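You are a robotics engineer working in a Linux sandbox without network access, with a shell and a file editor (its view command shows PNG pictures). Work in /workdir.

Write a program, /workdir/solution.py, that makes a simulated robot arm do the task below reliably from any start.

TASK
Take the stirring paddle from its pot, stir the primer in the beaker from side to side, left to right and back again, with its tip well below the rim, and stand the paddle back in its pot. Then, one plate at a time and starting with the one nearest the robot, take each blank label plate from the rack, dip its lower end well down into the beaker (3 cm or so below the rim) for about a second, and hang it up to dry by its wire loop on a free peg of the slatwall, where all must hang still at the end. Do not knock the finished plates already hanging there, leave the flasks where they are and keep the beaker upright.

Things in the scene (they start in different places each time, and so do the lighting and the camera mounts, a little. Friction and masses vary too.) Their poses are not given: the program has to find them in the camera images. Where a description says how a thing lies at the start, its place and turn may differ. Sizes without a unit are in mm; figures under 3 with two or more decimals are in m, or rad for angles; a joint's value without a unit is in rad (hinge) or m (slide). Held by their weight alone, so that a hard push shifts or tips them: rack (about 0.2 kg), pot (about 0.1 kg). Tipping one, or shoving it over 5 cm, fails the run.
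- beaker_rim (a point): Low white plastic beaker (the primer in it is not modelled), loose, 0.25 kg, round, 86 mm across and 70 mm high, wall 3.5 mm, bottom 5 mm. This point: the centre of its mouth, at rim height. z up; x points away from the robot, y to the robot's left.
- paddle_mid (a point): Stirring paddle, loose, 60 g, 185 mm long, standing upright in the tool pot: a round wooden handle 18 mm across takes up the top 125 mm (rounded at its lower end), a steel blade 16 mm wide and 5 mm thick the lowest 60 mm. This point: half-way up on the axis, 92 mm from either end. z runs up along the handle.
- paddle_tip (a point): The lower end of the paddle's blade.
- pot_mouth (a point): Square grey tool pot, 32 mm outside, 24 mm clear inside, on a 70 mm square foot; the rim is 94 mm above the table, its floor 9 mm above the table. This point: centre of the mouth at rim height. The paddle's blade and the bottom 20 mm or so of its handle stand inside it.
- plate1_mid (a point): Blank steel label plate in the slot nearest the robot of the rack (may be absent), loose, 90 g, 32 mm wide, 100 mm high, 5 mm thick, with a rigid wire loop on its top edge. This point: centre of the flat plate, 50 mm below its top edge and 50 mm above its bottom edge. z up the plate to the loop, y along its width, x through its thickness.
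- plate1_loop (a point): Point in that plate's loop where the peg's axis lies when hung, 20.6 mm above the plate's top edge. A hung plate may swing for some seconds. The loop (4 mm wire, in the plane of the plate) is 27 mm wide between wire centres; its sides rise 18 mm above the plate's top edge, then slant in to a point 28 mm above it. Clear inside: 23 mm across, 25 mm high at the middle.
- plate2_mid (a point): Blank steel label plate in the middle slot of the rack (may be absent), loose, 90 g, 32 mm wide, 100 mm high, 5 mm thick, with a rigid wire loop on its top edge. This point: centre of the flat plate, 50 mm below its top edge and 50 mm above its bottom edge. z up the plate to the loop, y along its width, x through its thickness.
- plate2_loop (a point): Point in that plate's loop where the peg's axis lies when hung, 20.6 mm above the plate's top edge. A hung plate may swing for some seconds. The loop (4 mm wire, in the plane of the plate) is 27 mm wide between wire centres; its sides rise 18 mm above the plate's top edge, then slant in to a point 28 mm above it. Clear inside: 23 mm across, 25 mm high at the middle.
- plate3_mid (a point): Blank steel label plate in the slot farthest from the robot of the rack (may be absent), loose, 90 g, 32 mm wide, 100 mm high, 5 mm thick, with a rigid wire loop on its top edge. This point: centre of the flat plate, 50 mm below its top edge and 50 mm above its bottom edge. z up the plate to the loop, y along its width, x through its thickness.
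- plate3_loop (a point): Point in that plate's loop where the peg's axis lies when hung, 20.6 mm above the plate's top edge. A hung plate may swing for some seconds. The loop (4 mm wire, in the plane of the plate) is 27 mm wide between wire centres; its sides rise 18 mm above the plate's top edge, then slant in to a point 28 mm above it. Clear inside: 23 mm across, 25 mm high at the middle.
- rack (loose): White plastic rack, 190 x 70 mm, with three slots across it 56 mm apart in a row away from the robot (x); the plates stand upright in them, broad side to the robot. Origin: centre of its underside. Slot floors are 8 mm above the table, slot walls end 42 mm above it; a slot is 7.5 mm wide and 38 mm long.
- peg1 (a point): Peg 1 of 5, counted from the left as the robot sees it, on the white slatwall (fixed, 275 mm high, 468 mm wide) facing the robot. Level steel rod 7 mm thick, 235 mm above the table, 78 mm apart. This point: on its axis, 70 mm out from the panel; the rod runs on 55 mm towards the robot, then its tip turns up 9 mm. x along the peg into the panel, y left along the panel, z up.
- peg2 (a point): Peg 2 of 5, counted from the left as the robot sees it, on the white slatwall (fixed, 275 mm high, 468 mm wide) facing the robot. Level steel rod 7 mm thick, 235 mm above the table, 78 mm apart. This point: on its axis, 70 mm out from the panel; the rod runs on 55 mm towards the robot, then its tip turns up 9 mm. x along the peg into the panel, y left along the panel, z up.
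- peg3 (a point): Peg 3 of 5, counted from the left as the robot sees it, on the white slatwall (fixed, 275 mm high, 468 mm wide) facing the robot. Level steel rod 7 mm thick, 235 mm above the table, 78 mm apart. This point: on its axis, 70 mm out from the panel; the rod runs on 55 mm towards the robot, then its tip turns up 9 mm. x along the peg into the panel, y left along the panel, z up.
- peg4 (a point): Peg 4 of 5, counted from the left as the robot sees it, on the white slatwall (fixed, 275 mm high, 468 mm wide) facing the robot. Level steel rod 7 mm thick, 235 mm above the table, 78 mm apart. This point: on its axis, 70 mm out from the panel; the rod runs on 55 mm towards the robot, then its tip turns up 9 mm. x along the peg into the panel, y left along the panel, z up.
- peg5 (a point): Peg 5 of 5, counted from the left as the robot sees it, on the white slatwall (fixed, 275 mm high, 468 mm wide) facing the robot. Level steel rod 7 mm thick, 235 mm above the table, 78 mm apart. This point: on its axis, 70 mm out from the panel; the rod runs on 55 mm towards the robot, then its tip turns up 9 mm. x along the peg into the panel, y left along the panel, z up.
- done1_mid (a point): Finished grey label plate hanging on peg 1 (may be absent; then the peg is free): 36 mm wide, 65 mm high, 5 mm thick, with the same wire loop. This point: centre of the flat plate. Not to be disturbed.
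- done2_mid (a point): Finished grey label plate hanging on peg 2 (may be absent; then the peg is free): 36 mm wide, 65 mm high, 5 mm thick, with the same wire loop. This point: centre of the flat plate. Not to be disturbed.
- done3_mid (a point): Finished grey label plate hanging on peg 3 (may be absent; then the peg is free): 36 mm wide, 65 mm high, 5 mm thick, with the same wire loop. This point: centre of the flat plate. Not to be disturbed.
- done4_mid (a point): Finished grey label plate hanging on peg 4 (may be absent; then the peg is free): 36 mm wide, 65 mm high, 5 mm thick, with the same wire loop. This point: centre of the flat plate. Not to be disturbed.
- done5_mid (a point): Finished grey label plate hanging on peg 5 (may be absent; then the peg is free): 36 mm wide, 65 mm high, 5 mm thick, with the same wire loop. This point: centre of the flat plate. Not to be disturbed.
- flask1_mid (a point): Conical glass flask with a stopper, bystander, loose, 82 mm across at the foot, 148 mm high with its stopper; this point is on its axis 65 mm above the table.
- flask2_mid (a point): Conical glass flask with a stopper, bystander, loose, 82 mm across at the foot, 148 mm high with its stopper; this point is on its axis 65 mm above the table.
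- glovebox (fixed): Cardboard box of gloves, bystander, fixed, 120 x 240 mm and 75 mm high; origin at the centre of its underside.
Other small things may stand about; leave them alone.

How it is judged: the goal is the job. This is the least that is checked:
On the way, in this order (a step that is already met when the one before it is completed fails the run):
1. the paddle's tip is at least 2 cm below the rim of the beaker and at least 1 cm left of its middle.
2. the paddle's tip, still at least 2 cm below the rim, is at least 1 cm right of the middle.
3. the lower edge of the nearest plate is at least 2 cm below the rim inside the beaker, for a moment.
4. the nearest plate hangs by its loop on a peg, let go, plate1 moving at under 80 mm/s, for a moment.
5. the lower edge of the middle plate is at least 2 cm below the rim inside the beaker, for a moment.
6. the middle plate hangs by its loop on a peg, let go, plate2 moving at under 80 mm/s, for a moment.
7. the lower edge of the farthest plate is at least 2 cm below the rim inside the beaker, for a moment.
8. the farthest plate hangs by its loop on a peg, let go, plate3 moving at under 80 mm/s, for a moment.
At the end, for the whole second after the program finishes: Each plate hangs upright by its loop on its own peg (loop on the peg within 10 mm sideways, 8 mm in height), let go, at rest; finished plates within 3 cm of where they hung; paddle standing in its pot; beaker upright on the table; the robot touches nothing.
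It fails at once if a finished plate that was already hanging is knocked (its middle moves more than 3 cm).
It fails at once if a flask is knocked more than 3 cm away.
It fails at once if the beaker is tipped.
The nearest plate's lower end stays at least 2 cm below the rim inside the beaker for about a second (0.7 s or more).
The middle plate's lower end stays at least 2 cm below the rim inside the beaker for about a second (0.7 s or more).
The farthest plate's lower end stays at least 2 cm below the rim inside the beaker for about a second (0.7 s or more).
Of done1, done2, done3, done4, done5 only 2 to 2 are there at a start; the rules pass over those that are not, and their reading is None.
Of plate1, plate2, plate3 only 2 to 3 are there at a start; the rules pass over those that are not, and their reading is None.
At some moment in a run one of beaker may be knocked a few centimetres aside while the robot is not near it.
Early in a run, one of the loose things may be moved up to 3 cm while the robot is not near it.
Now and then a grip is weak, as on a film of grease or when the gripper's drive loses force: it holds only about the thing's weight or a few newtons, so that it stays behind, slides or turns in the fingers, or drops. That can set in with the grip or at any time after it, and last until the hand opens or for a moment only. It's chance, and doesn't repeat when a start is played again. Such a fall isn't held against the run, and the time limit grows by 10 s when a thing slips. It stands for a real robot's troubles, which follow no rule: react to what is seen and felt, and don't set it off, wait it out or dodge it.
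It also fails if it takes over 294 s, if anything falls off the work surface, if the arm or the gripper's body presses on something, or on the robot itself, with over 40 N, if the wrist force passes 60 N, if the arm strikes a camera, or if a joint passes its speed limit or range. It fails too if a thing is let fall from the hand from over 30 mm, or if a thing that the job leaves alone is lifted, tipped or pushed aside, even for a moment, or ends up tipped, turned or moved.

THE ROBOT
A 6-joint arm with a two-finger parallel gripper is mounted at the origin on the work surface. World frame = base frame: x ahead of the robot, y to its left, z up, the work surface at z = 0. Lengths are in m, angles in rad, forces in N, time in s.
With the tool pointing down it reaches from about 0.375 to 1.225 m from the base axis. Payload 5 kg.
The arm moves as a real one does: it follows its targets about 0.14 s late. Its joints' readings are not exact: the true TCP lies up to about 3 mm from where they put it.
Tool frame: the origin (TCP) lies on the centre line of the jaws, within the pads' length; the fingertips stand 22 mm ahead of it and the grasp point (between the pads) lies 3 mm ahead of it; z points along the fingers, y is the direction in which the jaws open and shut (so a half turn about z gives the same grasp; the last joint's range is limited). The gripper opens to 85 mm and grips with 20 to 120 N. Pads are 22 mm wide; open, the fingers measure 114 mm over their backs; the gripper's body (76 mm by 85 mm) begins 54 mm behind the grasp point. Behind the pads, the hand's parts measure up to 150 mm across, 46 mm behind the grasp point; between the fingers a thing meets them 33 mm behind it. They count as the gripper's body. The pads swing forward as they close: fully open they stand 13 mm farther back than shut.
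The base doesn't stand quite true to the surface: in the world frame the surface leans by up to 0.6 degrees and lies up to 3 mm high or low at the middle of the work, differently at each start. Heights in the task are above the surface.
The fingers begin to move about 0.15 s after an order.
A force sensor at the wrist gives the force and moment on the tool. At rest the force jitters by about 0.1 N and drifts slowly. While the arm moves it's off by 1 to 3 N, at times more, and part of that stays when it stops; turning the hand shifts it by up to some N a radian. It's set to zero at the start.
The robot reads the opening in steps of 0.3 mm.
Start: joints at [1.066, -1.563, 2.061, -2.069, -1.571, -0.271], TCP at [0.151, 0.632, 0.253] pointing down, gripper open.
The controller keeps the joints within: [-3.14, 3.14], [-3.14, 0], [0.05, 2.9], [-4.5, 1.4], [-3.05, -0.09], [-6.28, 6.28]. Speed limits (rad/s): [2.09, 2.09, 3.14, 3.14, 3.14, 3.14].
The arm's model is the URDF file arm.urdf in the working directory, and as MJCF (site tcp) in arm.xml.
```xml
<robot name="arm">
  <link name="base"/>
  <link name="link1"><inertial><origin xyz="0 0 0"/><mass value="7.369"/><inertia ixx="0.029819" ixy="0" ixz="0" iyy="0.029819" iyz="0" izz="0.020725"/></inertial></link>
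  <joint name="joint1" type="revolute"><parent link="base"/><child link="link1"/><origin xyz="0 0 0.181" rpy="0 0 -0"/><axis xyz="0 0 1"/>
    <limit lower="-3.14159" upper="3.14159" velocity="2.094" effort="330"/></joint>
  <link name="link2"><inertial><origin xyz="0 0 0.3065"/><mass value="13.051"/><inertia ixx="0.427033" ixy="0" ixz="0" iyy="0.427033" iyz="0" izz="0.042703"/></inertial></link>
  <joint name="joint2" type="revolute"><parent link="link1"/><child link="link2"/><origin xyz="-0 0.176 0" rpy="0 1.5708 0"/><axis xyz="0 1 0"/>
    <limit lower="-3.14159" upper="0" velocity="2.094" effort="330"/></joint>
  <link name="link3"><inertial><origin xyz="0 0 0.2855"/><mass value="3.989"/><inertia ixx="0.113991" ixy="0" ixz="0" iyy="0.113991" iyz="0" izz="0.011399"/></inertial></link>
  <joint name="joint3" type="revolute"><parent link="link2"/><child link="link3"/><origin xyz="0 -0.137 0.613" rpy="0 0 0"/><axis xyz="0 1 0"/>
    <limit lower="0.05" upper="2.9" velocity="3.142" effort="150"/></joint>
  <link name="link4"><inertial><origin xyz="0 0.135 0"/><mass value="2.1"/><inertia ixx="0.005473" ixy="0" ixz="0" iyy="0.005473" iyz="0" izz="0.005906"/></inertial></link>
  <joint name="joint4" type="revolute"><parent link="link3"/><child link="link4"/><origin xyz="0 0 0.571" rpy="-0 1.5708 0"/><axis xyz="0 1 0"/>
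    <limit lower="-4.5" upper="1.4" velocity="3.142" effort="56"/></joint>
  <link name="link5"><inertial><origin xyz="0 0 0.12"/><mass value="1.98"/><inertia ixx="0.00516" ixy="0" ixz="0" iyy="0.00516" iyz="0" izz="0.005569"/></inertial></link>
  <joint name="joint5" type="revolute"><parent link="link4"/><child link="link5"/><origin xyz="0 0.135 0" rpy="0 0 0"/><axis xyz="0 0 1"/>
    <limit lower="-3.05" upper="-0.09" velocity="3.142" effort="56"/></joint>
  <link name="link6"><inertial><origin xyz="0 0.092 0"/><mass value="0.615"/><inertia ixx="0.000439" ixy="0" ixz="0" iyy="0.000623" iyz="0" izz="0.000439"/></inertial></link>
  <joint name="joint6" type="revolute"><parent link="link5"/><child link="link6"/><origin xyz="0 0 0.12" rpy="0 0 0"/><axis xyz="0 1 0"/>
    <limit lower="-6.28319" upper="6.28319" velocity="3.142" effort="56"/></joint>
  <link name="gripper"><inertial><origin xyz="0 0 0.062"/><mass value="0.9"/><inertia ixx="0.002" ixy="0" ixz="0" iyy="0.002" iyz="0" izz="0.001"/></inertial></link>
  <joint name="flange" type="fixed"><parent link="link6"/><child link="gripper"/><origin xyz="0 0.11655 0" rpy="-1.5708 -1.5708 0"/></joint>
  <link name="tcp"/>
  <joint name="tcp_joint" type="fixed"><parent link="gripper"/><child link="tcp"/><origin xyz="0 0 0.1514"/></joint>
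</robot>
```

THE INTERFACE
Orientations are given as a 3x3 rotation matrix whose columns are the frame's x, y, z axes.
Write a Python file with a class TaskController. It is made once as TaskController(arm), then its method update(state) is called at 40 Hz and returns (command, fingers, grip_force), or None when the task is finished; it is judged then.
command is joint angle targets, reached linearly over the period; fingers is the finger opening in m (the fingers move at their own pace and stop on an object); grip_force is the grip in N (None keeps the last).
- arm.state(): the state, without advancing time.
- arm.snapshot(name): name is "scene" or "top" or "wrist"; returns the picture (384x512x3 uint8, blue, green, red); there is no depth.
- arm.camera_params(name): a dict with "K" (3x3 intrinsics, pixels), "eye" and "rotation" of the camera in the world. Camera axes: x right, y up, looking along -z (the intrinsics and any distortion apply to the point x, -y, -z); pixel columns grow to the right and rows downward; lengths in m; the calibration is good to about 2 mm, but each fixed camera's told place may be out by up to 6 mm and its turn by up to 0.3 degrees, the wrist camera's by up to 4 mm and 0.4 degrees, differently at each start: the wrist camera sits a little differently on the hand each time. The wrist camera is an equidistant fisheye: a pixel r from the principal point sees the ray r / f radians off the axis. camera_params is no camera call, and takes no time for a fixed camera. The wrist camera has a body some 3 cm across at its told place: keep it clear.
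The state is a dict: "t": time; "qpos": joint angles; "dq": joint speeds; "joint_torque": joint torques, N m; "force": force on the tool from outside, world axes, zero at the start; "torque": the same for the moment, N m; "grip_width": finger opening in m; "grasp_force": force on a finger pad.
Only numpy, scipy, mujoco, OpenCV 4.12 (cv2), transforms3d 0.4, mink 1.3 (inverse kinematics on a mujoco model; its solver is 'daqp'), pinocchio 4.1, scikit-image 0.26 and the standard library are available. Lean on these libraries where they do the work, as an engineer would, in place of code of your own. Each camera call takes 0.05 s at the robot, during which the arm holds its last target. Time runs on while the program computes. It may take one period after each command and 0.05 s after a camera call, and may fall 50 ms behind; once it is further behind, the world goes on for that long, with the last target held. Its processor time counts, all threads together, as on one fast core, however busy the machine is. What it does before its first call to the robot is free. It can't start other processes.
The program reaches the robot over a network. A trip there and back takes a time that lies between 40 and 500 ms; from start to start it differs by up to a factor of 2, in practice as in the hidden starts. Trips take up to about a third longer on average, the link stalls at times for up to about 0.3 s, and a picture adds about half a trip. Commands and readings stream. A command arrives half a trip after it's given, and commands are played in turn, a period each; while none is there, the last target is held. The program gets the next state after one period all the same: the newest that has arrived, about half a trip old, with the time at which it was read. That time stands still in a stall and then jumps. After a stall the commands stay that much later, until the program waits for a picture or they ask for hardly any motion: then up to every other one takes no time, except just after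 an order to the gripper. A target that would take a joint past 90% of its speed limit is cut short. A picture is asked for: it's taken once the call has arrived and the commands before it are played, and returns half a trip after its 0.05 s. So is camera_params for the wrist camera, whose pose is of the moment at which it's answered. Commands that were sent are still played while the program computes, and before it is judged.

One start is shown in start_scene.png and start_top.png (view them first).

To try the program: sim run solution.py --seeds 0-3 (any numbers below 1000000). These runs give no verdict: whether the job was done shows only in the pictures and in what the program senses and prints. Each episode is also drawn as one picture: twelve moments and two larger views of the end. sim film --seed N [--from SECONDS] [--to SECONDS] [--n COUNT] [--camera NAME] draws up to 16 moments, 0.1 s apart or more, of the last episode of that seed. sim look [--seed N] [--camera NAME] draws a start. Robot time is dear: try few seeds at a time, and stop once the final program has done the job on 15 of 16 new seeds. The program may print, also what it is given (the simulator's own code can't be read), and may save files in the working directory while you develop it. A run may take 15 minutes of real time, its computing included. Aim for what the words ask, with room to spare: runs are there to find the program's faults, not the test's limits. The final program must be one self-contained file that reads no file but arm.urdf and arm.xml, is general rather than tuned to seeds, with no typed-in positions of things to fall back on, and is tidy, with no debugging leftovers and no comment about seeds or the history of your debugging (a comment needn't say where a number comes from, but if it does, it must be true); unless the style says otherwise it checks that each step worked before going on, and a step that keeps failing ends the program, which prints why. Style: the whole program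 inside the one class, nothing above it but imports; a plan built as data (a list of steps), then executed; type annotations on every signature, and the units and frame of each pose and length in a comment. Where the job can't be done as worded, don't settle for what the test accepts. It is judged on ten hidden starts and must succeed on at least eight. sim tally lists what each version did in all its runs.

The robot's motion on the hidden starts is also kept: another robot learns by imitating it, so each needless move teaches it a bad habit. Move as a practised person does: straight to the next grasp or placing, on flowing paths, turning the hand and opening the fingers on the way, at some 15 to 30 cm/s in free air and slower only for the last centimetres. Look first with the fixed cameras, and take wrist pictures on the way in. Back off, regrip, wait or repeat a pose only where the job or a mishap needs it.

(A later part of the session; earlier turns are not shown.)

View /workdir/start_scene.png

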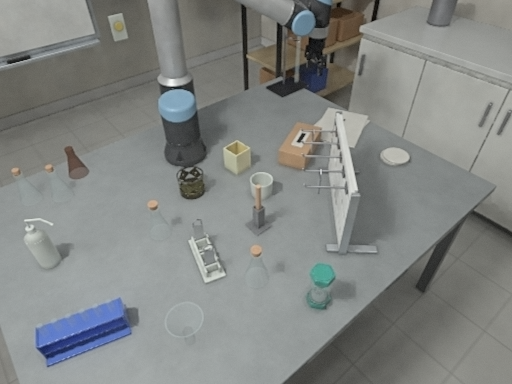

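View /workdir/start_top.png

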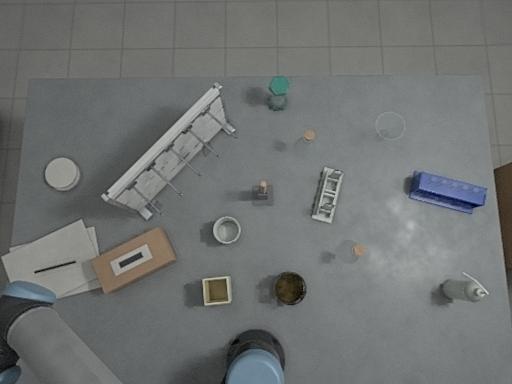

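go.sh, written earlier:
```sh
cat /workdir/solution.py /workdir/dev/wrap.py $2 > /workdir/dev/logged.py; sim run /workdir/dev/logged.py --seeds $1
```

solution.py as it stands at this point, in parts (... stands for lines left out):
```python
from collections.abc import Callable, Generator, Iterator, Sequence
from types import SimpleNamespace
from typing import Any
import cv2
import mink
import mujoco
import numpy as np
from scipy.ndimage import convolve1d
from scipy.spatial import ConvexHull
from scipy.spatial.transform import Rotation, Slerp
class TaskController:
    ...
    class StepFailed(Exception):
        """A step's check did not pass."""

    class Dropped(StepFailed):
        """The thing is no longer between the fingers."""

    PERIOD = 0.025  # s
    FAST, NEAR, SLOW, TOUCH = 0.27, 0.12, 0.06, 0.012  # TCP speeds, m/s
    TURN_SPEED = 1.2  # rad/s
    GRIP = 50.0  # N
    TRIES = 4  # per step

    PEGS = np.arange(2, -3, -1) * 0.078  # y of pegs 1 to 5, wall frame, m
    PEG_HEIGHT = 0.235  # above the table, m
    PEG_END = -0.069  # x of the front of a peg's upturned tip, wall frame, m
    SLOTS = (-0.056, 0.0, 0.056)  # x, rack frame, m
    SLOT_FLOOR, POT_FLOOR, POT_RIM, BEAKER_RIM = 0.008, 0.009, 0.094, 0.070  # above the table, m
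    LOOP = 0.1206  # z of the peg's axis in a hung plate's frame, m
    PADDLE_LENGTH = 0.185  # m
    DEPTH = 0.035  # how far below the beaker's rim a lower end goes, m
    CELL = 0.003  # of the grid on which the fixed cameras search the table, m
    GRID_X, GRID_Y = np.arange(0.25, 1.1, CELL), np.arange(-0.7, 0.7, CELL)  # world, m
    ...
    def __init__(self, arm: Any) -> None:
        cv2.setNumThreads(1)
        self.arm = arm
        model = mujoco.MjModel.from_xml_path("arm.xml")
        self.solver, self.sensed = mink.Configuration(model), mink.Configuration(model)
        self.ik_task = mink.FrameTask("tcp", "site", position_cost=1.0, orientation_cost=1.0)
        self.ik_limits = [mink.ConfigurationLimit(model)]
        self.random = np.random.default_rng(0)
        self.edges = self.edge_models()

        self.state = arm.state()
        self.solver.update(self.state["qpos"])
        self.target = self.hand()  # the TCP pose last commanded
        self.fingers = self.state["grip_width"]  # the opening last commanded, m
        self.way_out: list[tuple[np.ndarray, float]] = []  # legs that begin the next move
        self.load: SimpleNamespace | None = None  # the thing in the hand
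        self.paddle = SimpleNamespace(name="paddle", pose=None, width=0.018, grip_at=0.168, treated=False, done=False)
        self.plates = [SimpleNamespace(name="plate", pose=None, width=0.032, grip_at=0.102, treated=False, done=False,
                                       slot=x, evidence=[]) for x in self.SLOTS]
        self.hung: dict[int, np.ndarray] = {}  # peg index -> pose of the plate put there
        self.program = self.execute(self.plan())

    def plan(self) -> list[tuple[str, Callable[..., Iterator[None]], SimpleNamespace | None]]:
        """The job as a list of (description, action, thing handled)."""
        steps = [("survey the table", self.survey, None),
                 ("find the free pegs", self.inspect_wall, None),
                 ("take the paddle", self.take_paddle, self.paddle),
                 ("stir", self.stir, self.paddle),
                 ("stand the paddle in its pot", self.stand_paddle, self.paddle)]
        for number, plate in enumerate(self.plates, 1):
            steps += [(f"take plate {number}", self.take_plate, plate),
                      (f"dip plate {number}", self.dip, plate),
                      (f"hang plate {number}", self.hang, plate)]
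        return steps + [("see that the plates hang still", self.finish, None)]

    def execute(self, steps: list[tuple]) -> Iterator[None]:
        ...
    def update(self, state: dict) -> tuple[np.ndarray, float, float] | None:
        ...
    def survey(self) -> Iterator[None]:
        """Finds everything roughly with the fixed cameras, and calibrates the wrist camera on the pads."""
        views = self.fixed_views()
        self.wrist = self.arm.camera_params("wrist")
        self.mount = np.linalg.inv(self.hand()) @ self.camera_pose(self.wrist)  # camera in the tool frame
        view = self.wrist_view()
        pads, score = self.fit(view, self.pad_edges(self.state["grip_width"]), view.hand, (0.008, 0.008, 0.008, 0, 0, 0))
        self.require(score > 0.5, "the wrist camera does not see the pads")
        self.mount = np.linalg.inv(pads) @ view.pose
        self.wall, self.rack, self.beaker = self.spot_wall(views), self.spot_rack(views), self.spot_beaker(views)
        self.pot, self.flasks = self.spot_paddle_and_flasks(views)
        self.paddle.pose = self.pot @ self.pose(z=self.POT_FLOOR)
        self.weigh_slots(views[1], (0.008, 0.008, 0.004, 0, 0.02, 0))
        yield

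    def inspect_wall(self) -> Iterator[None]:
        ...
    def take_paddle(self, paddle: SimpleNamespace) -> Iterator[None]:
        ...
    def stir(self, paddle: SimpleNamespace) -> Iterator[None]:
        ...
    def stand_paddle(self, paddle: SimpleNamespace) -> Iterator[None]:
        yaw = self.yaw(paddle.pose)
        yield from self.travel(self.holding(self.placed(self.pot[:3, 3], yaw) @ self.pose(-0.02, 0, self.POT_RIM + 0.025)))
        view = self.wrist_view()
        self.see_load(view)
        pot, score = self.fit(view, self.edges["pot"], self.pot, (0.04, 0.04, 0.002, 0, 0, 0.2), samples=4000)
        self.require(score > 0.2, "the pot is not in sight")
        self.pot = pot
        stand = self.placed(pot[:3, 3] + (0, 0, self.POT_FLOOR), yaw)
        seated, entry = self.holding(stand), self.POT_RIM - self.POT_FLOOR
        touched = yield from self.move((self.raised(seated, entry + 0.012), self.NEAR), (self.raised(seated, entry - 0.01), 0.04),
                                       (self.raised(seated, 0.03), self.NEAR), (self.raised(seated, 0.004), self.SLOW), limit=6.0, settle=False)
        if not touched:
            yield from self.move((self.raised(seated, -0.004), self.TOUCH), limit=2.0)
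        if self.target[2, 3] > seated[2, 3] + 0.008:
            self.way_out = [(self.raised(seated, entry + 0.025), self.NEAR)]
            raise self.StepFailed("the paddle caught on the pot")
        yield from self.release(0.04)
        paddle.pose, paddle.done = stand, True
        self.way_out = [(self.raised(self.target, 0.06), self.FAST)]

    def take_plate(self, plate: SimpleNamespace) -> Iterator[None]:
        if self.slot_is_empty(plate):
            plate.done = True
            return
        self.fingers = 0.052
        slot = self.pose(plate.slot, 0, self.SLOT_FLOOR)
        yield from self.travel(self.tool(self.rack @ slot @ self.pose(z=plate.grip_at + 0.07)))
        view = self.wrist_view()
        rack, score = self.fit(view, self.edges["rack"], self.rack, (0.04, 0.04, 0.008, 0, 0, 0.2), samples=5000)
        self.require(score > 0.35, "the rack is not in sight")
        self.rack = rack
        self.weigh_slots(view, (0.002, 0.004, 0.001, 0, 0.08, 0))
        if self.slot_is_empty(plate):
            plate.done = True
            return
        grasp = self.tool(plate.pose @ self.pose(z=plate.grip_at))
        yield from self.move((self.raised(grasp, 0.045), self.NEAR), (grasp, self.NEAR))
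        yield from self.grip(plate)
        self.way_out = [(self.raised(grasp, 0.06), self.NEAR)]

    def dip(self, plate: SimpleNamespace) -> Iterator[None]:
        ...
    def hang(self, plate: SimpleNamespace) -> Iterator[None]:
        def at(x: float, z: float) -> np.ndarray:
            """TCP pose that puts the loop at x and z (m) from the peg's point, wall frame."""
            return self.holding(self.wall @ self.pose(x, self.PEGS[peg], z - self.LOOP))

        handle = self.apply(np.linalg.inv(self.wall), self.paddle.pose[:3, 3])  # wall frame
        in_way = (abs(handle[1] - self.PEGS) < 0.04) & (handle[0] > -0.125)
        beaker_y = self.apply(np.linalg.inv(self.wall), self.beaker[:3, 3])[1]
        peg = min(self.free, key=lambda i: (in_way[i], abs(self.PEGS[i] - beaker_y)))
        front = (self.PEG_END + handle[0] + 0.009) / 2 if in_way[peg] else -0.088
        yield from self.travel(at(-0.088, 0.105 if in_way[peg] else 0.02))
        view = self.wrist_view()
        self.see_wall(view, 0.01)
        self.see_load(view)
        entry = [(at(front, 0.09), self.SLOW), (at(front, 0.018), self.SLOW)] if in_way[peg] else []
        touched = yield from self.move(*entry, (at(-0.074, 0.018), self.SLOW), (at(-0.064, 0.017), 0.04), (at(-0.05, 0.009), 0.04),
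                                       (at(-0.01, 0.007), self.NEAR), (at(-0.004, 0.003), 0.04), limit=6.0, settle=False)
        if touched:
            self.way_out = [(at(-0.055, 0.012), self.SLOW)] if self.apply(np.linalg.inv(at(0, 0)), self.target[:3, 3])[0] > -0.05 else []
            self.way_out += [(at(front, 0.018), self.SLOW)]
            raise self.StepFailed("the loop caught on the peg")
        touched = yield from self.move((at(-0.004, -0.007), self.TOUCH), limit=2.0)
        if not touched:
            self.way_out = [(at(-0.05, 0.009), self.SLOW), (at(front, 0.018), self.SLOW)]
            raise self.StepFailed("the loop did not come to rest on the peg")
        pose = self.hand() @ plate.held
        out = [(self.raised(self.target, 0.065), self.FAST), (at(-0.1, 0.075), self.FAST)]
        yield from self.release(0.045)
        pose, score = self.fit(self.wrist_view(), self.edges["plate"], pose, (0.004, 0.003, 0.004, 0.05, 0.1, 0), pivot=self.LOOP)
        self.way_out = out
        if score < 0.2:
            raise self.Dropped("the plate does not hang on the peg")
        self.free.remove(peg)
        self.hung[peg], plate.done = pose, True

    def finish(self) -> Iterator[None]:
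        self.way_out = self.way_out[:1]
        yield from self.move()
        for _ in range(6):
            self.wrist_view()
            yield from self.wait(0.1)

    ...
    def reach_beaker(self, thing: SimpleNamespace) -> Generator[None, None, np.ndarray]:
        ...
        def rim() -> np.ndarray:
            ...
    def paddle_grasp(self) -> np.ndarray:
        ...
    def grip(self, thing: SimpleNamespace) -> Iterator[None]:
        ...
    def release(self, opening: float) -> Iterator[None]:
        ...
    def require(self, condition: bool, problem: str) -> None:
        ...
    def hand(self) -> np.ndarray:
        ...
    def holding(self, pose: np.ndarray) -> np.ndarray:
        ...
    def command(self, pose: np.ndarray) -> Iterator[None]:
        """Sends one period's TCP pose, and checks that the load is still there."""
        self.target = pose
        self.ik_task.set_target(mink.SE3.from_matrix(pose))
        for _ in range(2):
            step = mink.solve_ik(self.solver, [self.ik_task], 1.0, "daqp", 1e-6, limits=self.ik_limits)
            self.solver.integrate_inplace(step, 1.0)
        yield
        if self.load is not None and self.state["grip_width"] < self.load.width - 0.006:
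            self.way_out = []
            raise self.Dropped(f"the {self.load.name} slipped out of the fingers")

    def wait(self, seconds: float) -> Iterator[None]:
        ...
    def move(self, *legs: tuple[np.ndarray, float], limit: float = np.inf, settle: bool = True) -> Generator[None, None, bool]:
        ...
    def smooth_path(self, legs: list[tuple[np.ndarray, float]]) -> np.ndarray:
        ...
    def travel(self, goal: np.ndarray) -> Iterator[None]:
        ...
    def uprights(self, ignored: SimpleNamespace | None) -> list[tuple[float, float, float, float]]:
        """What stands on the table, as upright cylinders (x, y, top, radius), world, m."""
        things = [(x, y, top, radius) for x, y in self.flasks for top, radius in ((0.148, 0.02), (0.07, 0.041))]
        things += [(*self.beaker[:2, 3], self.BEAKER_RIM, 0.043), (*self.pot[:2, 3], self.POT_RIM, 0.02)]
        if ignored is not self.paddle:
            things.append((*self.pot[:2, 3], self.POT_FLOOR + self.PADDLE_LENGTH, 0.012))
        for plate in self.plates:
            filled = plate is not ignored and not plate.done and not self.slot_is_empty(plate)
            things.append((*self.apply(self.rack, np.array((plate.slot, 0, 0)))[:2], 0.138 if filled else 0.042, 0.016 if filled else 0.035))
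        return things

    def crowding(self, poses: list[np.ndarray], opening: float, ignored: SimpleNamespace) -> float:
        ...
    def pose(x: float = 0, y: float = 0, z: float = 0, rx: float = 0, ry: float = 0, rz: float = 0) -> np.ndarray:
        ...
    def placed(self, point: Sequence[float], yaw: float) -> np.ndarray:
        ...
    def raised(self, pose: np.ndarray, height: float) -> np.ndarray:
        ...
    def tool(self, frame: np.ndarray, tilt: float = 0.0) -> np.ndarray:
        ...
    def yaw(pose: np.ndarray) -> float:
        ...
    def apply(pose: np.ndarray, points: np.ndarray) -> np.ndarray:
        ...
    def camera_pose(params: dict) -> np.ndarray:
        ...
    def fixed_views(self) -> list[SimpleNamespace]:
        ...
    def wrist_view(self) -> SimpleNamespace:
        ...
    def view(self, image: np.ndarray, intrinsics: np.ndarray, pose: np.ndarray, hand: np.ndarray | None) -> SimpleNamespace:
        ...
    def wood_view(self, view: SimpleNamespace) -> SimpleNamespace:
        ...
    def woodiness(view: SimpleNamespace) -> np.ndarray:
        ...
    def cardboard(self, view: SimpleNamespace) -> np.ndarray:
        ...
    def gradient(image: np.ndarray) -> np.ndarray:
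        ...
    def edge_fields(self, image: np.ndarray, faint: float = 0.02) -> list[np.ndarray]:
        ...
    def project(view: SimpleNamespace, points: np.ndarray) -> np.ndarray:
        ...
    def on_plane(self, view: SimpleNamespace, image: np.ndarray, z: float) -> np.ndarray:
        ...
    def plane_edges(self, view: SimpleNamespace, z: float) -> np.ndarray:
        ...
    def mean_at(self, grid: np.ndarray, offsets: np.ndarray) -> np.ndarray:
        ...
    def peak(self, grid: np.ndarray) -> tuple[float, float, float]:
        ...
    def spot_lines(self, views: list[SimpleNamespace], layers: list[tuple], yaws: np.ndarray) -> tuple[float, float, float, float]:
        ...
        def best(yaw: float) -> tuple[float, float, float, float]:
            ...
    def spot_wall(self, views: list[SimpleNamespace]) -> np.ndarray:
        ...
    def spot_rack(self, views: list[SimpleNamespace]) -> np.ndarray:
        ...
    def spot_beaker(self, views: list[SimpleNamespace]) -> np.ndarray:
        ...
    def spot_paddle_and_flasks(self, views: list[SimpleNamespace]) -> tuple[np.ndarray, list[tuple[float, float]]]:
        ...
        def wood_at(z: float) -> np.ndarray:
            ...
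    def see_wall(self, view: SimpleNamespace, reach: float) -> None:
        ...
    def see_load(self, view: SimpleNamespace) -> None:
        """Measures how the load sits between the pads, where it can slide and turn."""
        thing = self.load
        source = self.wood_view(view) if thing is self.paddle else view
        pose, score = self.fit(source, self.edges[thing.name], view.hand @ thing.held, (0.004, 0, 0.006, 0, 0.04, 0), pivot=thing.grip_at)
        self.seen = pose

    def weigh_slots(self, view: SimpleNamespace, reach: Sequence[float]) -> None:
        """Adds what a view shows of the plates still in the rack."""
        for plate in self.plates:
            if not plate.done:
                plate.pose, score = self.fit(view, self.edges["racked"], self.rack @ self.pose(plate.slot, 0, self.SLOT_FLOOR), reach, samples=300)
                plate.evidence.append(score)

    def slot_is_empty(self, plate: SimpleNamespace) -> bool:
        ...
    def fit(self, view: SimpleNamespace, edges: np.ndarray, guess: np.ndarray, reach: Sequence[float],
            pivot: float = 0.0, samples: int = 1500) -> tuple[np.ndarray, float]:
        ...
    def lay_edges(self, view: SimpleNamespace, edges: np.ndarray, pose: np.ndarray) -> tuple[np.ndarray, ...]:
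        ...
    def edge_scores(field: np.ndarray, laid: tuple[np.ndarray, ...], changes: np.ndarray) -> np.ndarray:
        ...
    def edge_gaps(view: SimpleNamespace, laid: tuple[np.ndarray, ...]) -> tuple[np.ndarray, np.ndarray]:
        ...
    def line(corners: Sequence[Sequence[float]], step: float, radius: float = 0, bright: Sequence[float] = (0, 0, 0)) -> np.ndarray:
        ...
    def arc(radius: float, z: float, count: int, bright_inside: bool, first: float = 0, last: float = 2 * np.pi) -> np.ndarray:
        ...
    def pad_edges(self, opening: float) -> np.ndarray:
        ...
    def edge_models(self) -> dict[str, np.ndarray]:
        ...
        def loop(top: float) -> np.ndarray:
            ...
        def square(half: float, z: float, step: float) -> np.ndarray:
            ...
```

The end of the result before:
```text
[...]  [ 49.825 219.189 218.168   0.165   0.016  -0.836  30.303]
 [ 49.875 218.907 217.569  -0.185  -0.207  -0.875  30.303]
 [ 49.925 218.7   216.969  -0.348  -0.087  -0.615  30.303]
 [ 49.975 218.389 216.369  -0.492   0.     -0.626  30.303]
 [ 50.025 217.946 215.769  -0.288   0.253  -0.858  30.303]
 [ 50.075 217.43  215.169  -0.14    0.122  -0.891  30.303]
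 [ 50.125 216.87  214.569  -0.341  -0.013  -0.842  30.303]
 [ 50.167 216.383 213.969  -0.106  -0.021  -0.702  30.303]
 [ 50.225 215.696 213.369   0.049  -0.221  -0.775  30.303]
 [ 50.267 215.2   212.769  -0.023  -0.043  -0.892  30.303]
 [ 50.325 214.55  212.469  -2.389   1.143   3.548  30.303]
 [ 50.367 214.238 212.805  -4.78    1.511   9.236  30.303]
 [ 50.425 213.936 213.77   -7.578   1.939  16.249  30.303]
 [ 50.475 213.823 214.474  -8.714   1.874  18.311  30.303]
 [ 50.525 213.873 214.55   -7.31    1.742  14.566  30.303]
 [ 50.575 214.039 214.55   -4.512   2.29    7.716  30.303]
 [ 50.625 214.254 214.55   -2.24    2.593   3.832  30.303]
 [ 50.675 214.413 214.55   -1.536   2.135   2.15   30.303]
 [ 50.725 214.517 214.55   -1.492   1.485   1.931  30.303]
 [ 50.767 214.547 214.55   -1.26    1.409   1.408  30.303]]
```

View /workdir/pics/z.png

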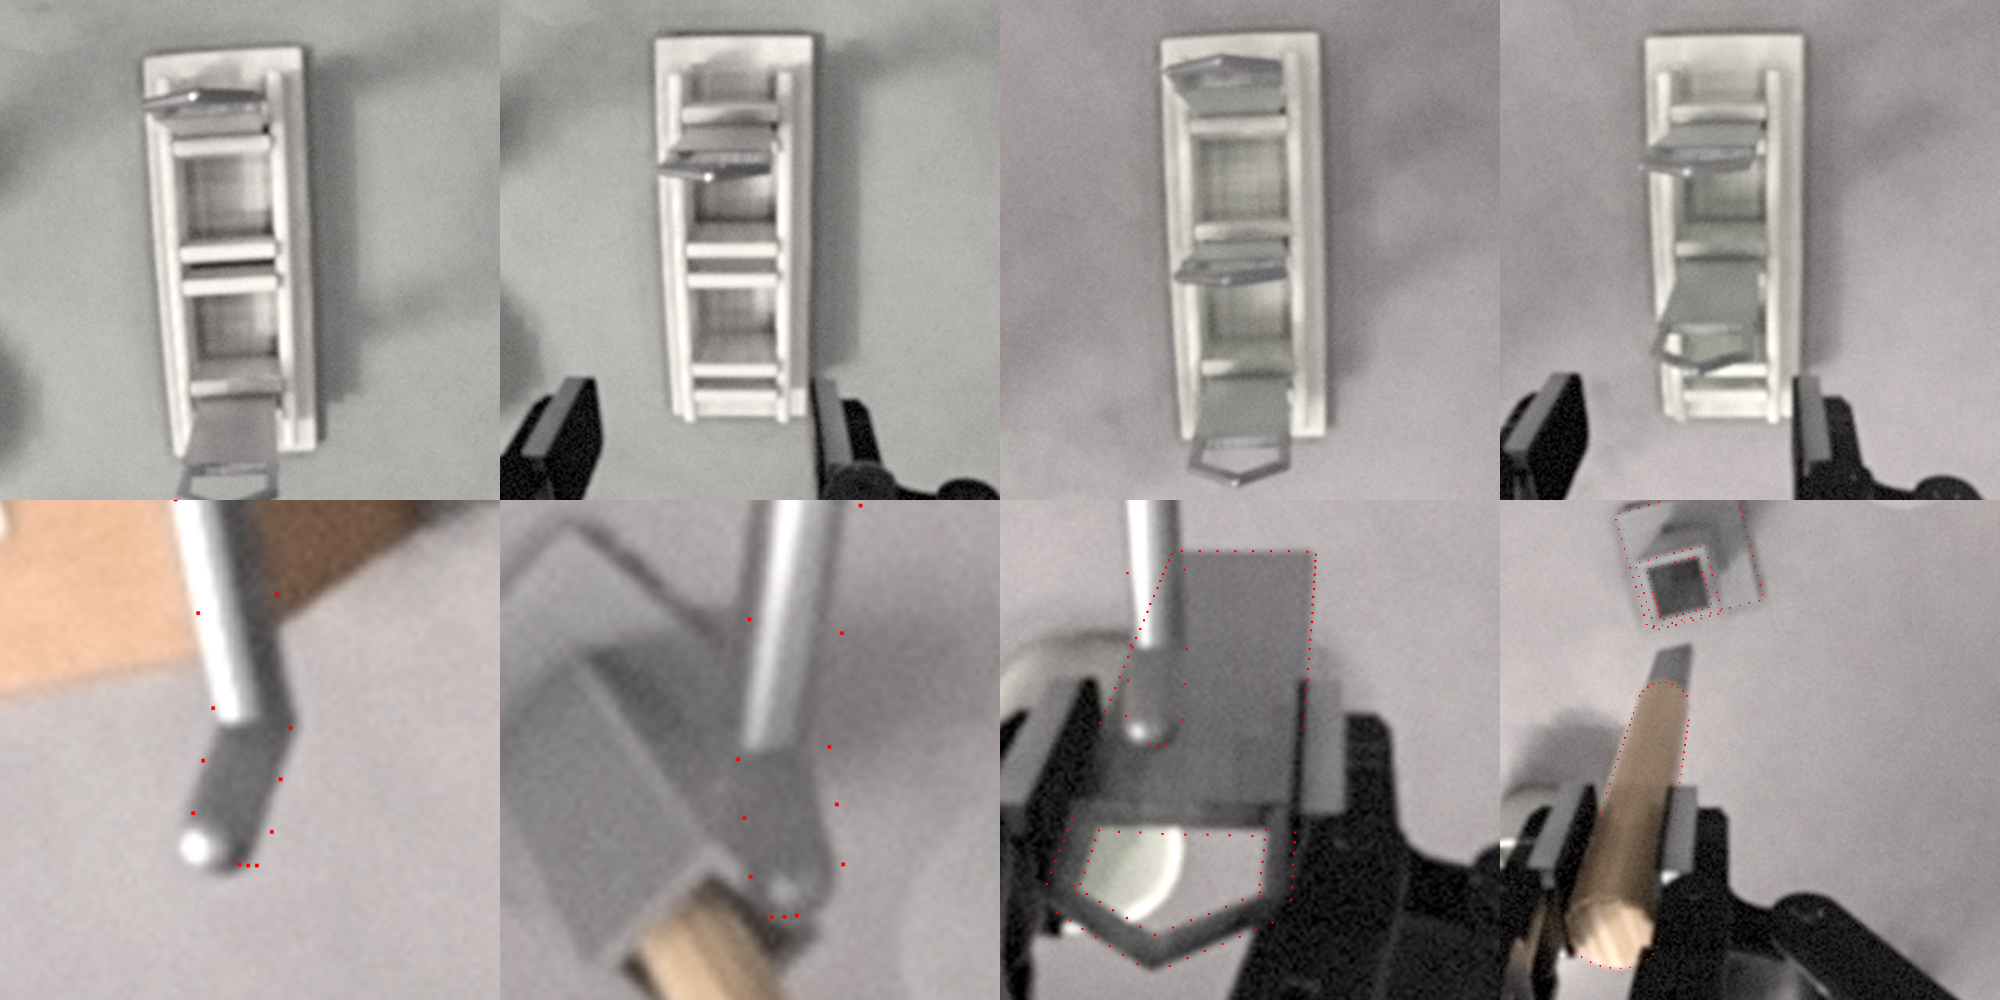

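```bash
cd /workdir; cat > dev/ed.py <<'E'
class Ed:
    def __init__(s,p='/workdir/solution.py'): s.p=p;s.s=open(p).read()
    def r(s,a,b):
        assert s.s.count(a)==1,(s.s.count(a),a);s.s=s.s.replace(a,b)
    def between(s,a,b,new):
        i=s.s.index(a);j=s.s.index(b,i+1);s.s=s.s[:i]+new+s.s[j:]
    def save(s): open(s.p,'w').write(s.s)
E
cd dev; python - <<'E'
from ed import Ed
e=Ed()
e.r("slot=x, evidence=[])","slot=x, absent=False)")
e.r("        self.weigh_slots(views[1], (0.008, 0.008, 0.004, 0, 0.02, 0))\n","")
e.r('''self.stand_paddle, self.paddle)]''','''self.stand_paddle, self.paddle),
                 ("look into the rack", self.inspect_rack, None)]''')
e.between("    def take_plate","        grasp = self.tool(plate.pose",'''    def inspect_rack(self, x: float = -0.045) -> Iterator[None]:
        """From above the point x (rack frame, m), sees which slots are filled and how the plates stand."""
        self.fingers = 0.052
        yield from self.travel(self.tool(self.rack @ self.pose(x, 0, 0.182)))
        view = self.wrist_view()
        rack, score = self.fit(view, self.edges["rack"], self.rack, (0.04, 0.04, 0.008, 0, 0, 0.2), samples=5000)
        self.require(score > 0.35, "the rack is not in sight")
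        self.rack, self.rack_seen_from = rack, self.target
        for plate in self.plates:
            if not plate.done:
                slot = self.rack @ self.pose(plate.slot, 0, self.SLOT_FLOOR)
                walls = [self.fit(view, self.edges["slot wall"], slot @ self.pose(side), (0.001, 0, 0, 0, 0, 0), samples=30)[1] for side in (-0.00675, 0.00675)]
                plate.done = plate.absent = min(walls) > 0.65
                plate.pose, _ = self.fit(view, self.edges["racked"], slot, (0.001, 0.003, 0.001, 0, 0.05, 0), samples=300)

    def take_plate(self, plate: SimpleNamespace) -> Iterator[None]:
        if self.rack_seen_from is not self.target:
            yield from self.inspect_rack(plate.slot)
        if plate.absent:
            return
''')
e.r("and not plate.done and not self.slot_is_empty(plate)","and not plate.done")
e.between("    def weigh_slots","    def fit(","")
e.r('''            "racked":''','''            "slot wall": [line([(s * 3, -14, 34), (s * 3, 14, 34)], 2, bright=(-s, 0, 0)) for s in sides],
            "racked":''')
e.r('''(0.004, 0, 0.006, 0, 0.04, 0), pivot=thing.grip_at)
        self.seen = pose''','''(0.006, 0, 0.025, 0, 0.15, 0), pivot=thing.grip_at)
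        held = np.linalg.inv(view.hand) @ pose
        if score > 0.35 and (thing is not self.paddle or np.linalg.norm((held - thing.held)[:3, 3]) > 0.004):
            thing.held = held''')
e.r('''(self.raised(seated, 0.004), self.SLOW), limit=6.0, settle=False)
        if not touched:
            yield from self.move((self.raised(seated, -0.004), self.TOUCH), limit=2.0)
''','''(self.raised(seated, 0.008), self.SLOW),
                                       (self.raised(seated, 0.003), 0.025), limit=6.0, settle=False)
''')
e.r('''(at(front, 0.018), self.SLOW)] if in_way[peg] else []
        touched = yield from self.move(*entry, (at(-0.074, 0.018), self.SLOW), (at(-0.064, 0.017), 0.04), (at(-0.05, 0.009), 0.04),
                                       (at(-0.01, 0.007), self.NEAR), (at(-0.004, 0.003), 0.04), limit=6.0, settle=False)''','''(at(front, 0.015), self.SLOW)] if in_way[peg] else []
        touched = yield from self.move(*entry, (at(-0.075, 0.015), self.SLOW), (at(-0.066, 0.014), 0.045), (at(-0.056, 0.009), 0.045),
                                       (at(-0.012, 0.006), self.NEAR), (at(-0.004, 0.0015), 0.04), limit=6.0, settle=False)''')
e.r("0.105 if in_way[peg] else 0.02","0.105 if in_way[peg] else 0.016")
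e.r("0.06, 0.012  #","0.06, 0.008  #")
e.r("for _ in range(6):\n            self.wrist","for _ in range(2):\n            self.wrist")
e.save()
E
cd ..; sh dev/go.sh 2-9
```

```text
seed 2: ran (47.28 s, 0.37 s of it while the program computed)
  peaks (forces smoothed over 0.04 s; joint_speed as a share of its limit): {'wrist_N': 11.38, 'joint_speed': 0.5}
  printed:
    45.7 s: done, 2 plates hung.
    LOG 218233901
seed 3: ran (46.1 s, 0.49 s of it while the program computed)
  peaks (forces smoothed over 0.04 s; joint_speed as a share of its limit): {'wrist_N': 11.97, 'joint_speed': 0.46}
  printed:
    44.5 s: done, 2 plates hung.
    LOG 218235064
seed 4: ran (45.44 s, 0.51 s of it while the program computed)
  peaks (forces smoothed over 0.04 s; joint_speed as a share of its limit): {'wrist_N': 11.35, 'joint_speed': 0.46}
  printed:
    43.9 s: done, 2 plates hung.
    LOG 218233922
seed 5: ran (33.59 s, 0.42 s of it while the program computed)
  peaks (forces smoothed over 0.04 s; joint_speed as a share of its limit): {'wrist_N': 8.81, 'joint_speed': 0.46}
  printed:
    32.0 s: done, 1 plates hung.
    LOG 218210860
seed 6: ran (47.36 s, 0.47 s of it while the program computed)
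  peaks (forces smoothed over 0.04 s; joint_speed as a share of its limit): {'wrist_N': 12.43, 'joint_speed': 0.42}
  printed:
    45.8 s: done, 2 plates hung.
    LOG 218295256
seed 7: ran (63.64 s, 0.69 s of it while the program computed)
  peaks (forces smoothed over 0.04 s; joint_speed as a share of its limit): {'wrist_N': 10.65, 'joint_speed': 0.45}
  printed:
    22.3 s: could not dip plate 1: the beaker is not where it was
    24.5 s: could not dip plate 1: the beaker is not where it was
    62.1 s: done, 3 plates hung.
    LOG 218343924
seed 8: stopped at 7.24 s: the arm or the gripper's body pressed on something with over 40 N (gripper body on slatwall_c16) (7.24 s, 0.52 s of it while the program computed)
  peaks (forces smoothed over 0.04 s; joint_speed as a share of its limit): {'wrist_N': 60.4, 'joint_speed': 0.45}
seed 9: ran (63.93 s, 0.63 s of it while the program computed)
  peaks (forces smoothed over 0.04 s; joint_speed as a share of its limit): {'wrist_N': 22.37, 'joint_speed': 0.47}
  printed:
    62.4 s: done, 3 plates hung.
    LOG 218354905
seed 2 drawn, picture: /workdir/pics/film_37_2.png
seed 3 drawn, picture: /workdir/pics/film_37_3.png
seed 4 drawn, picture: /workdir/pics/film_37_4.png
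seed 5 drawn, picture: /workdir/pics/film_37_5.png
seed 6 drawn, picture: /workdir/pics/film_37_6.png
seed 7 drawn, picture: /workdir/pics/film_37_7.png
seed 8 drawn, picture: /workdir/pics/film_37_8.png
seed 9 drawn, picture: /workdir/pics/film_37_9.png
8 run
```

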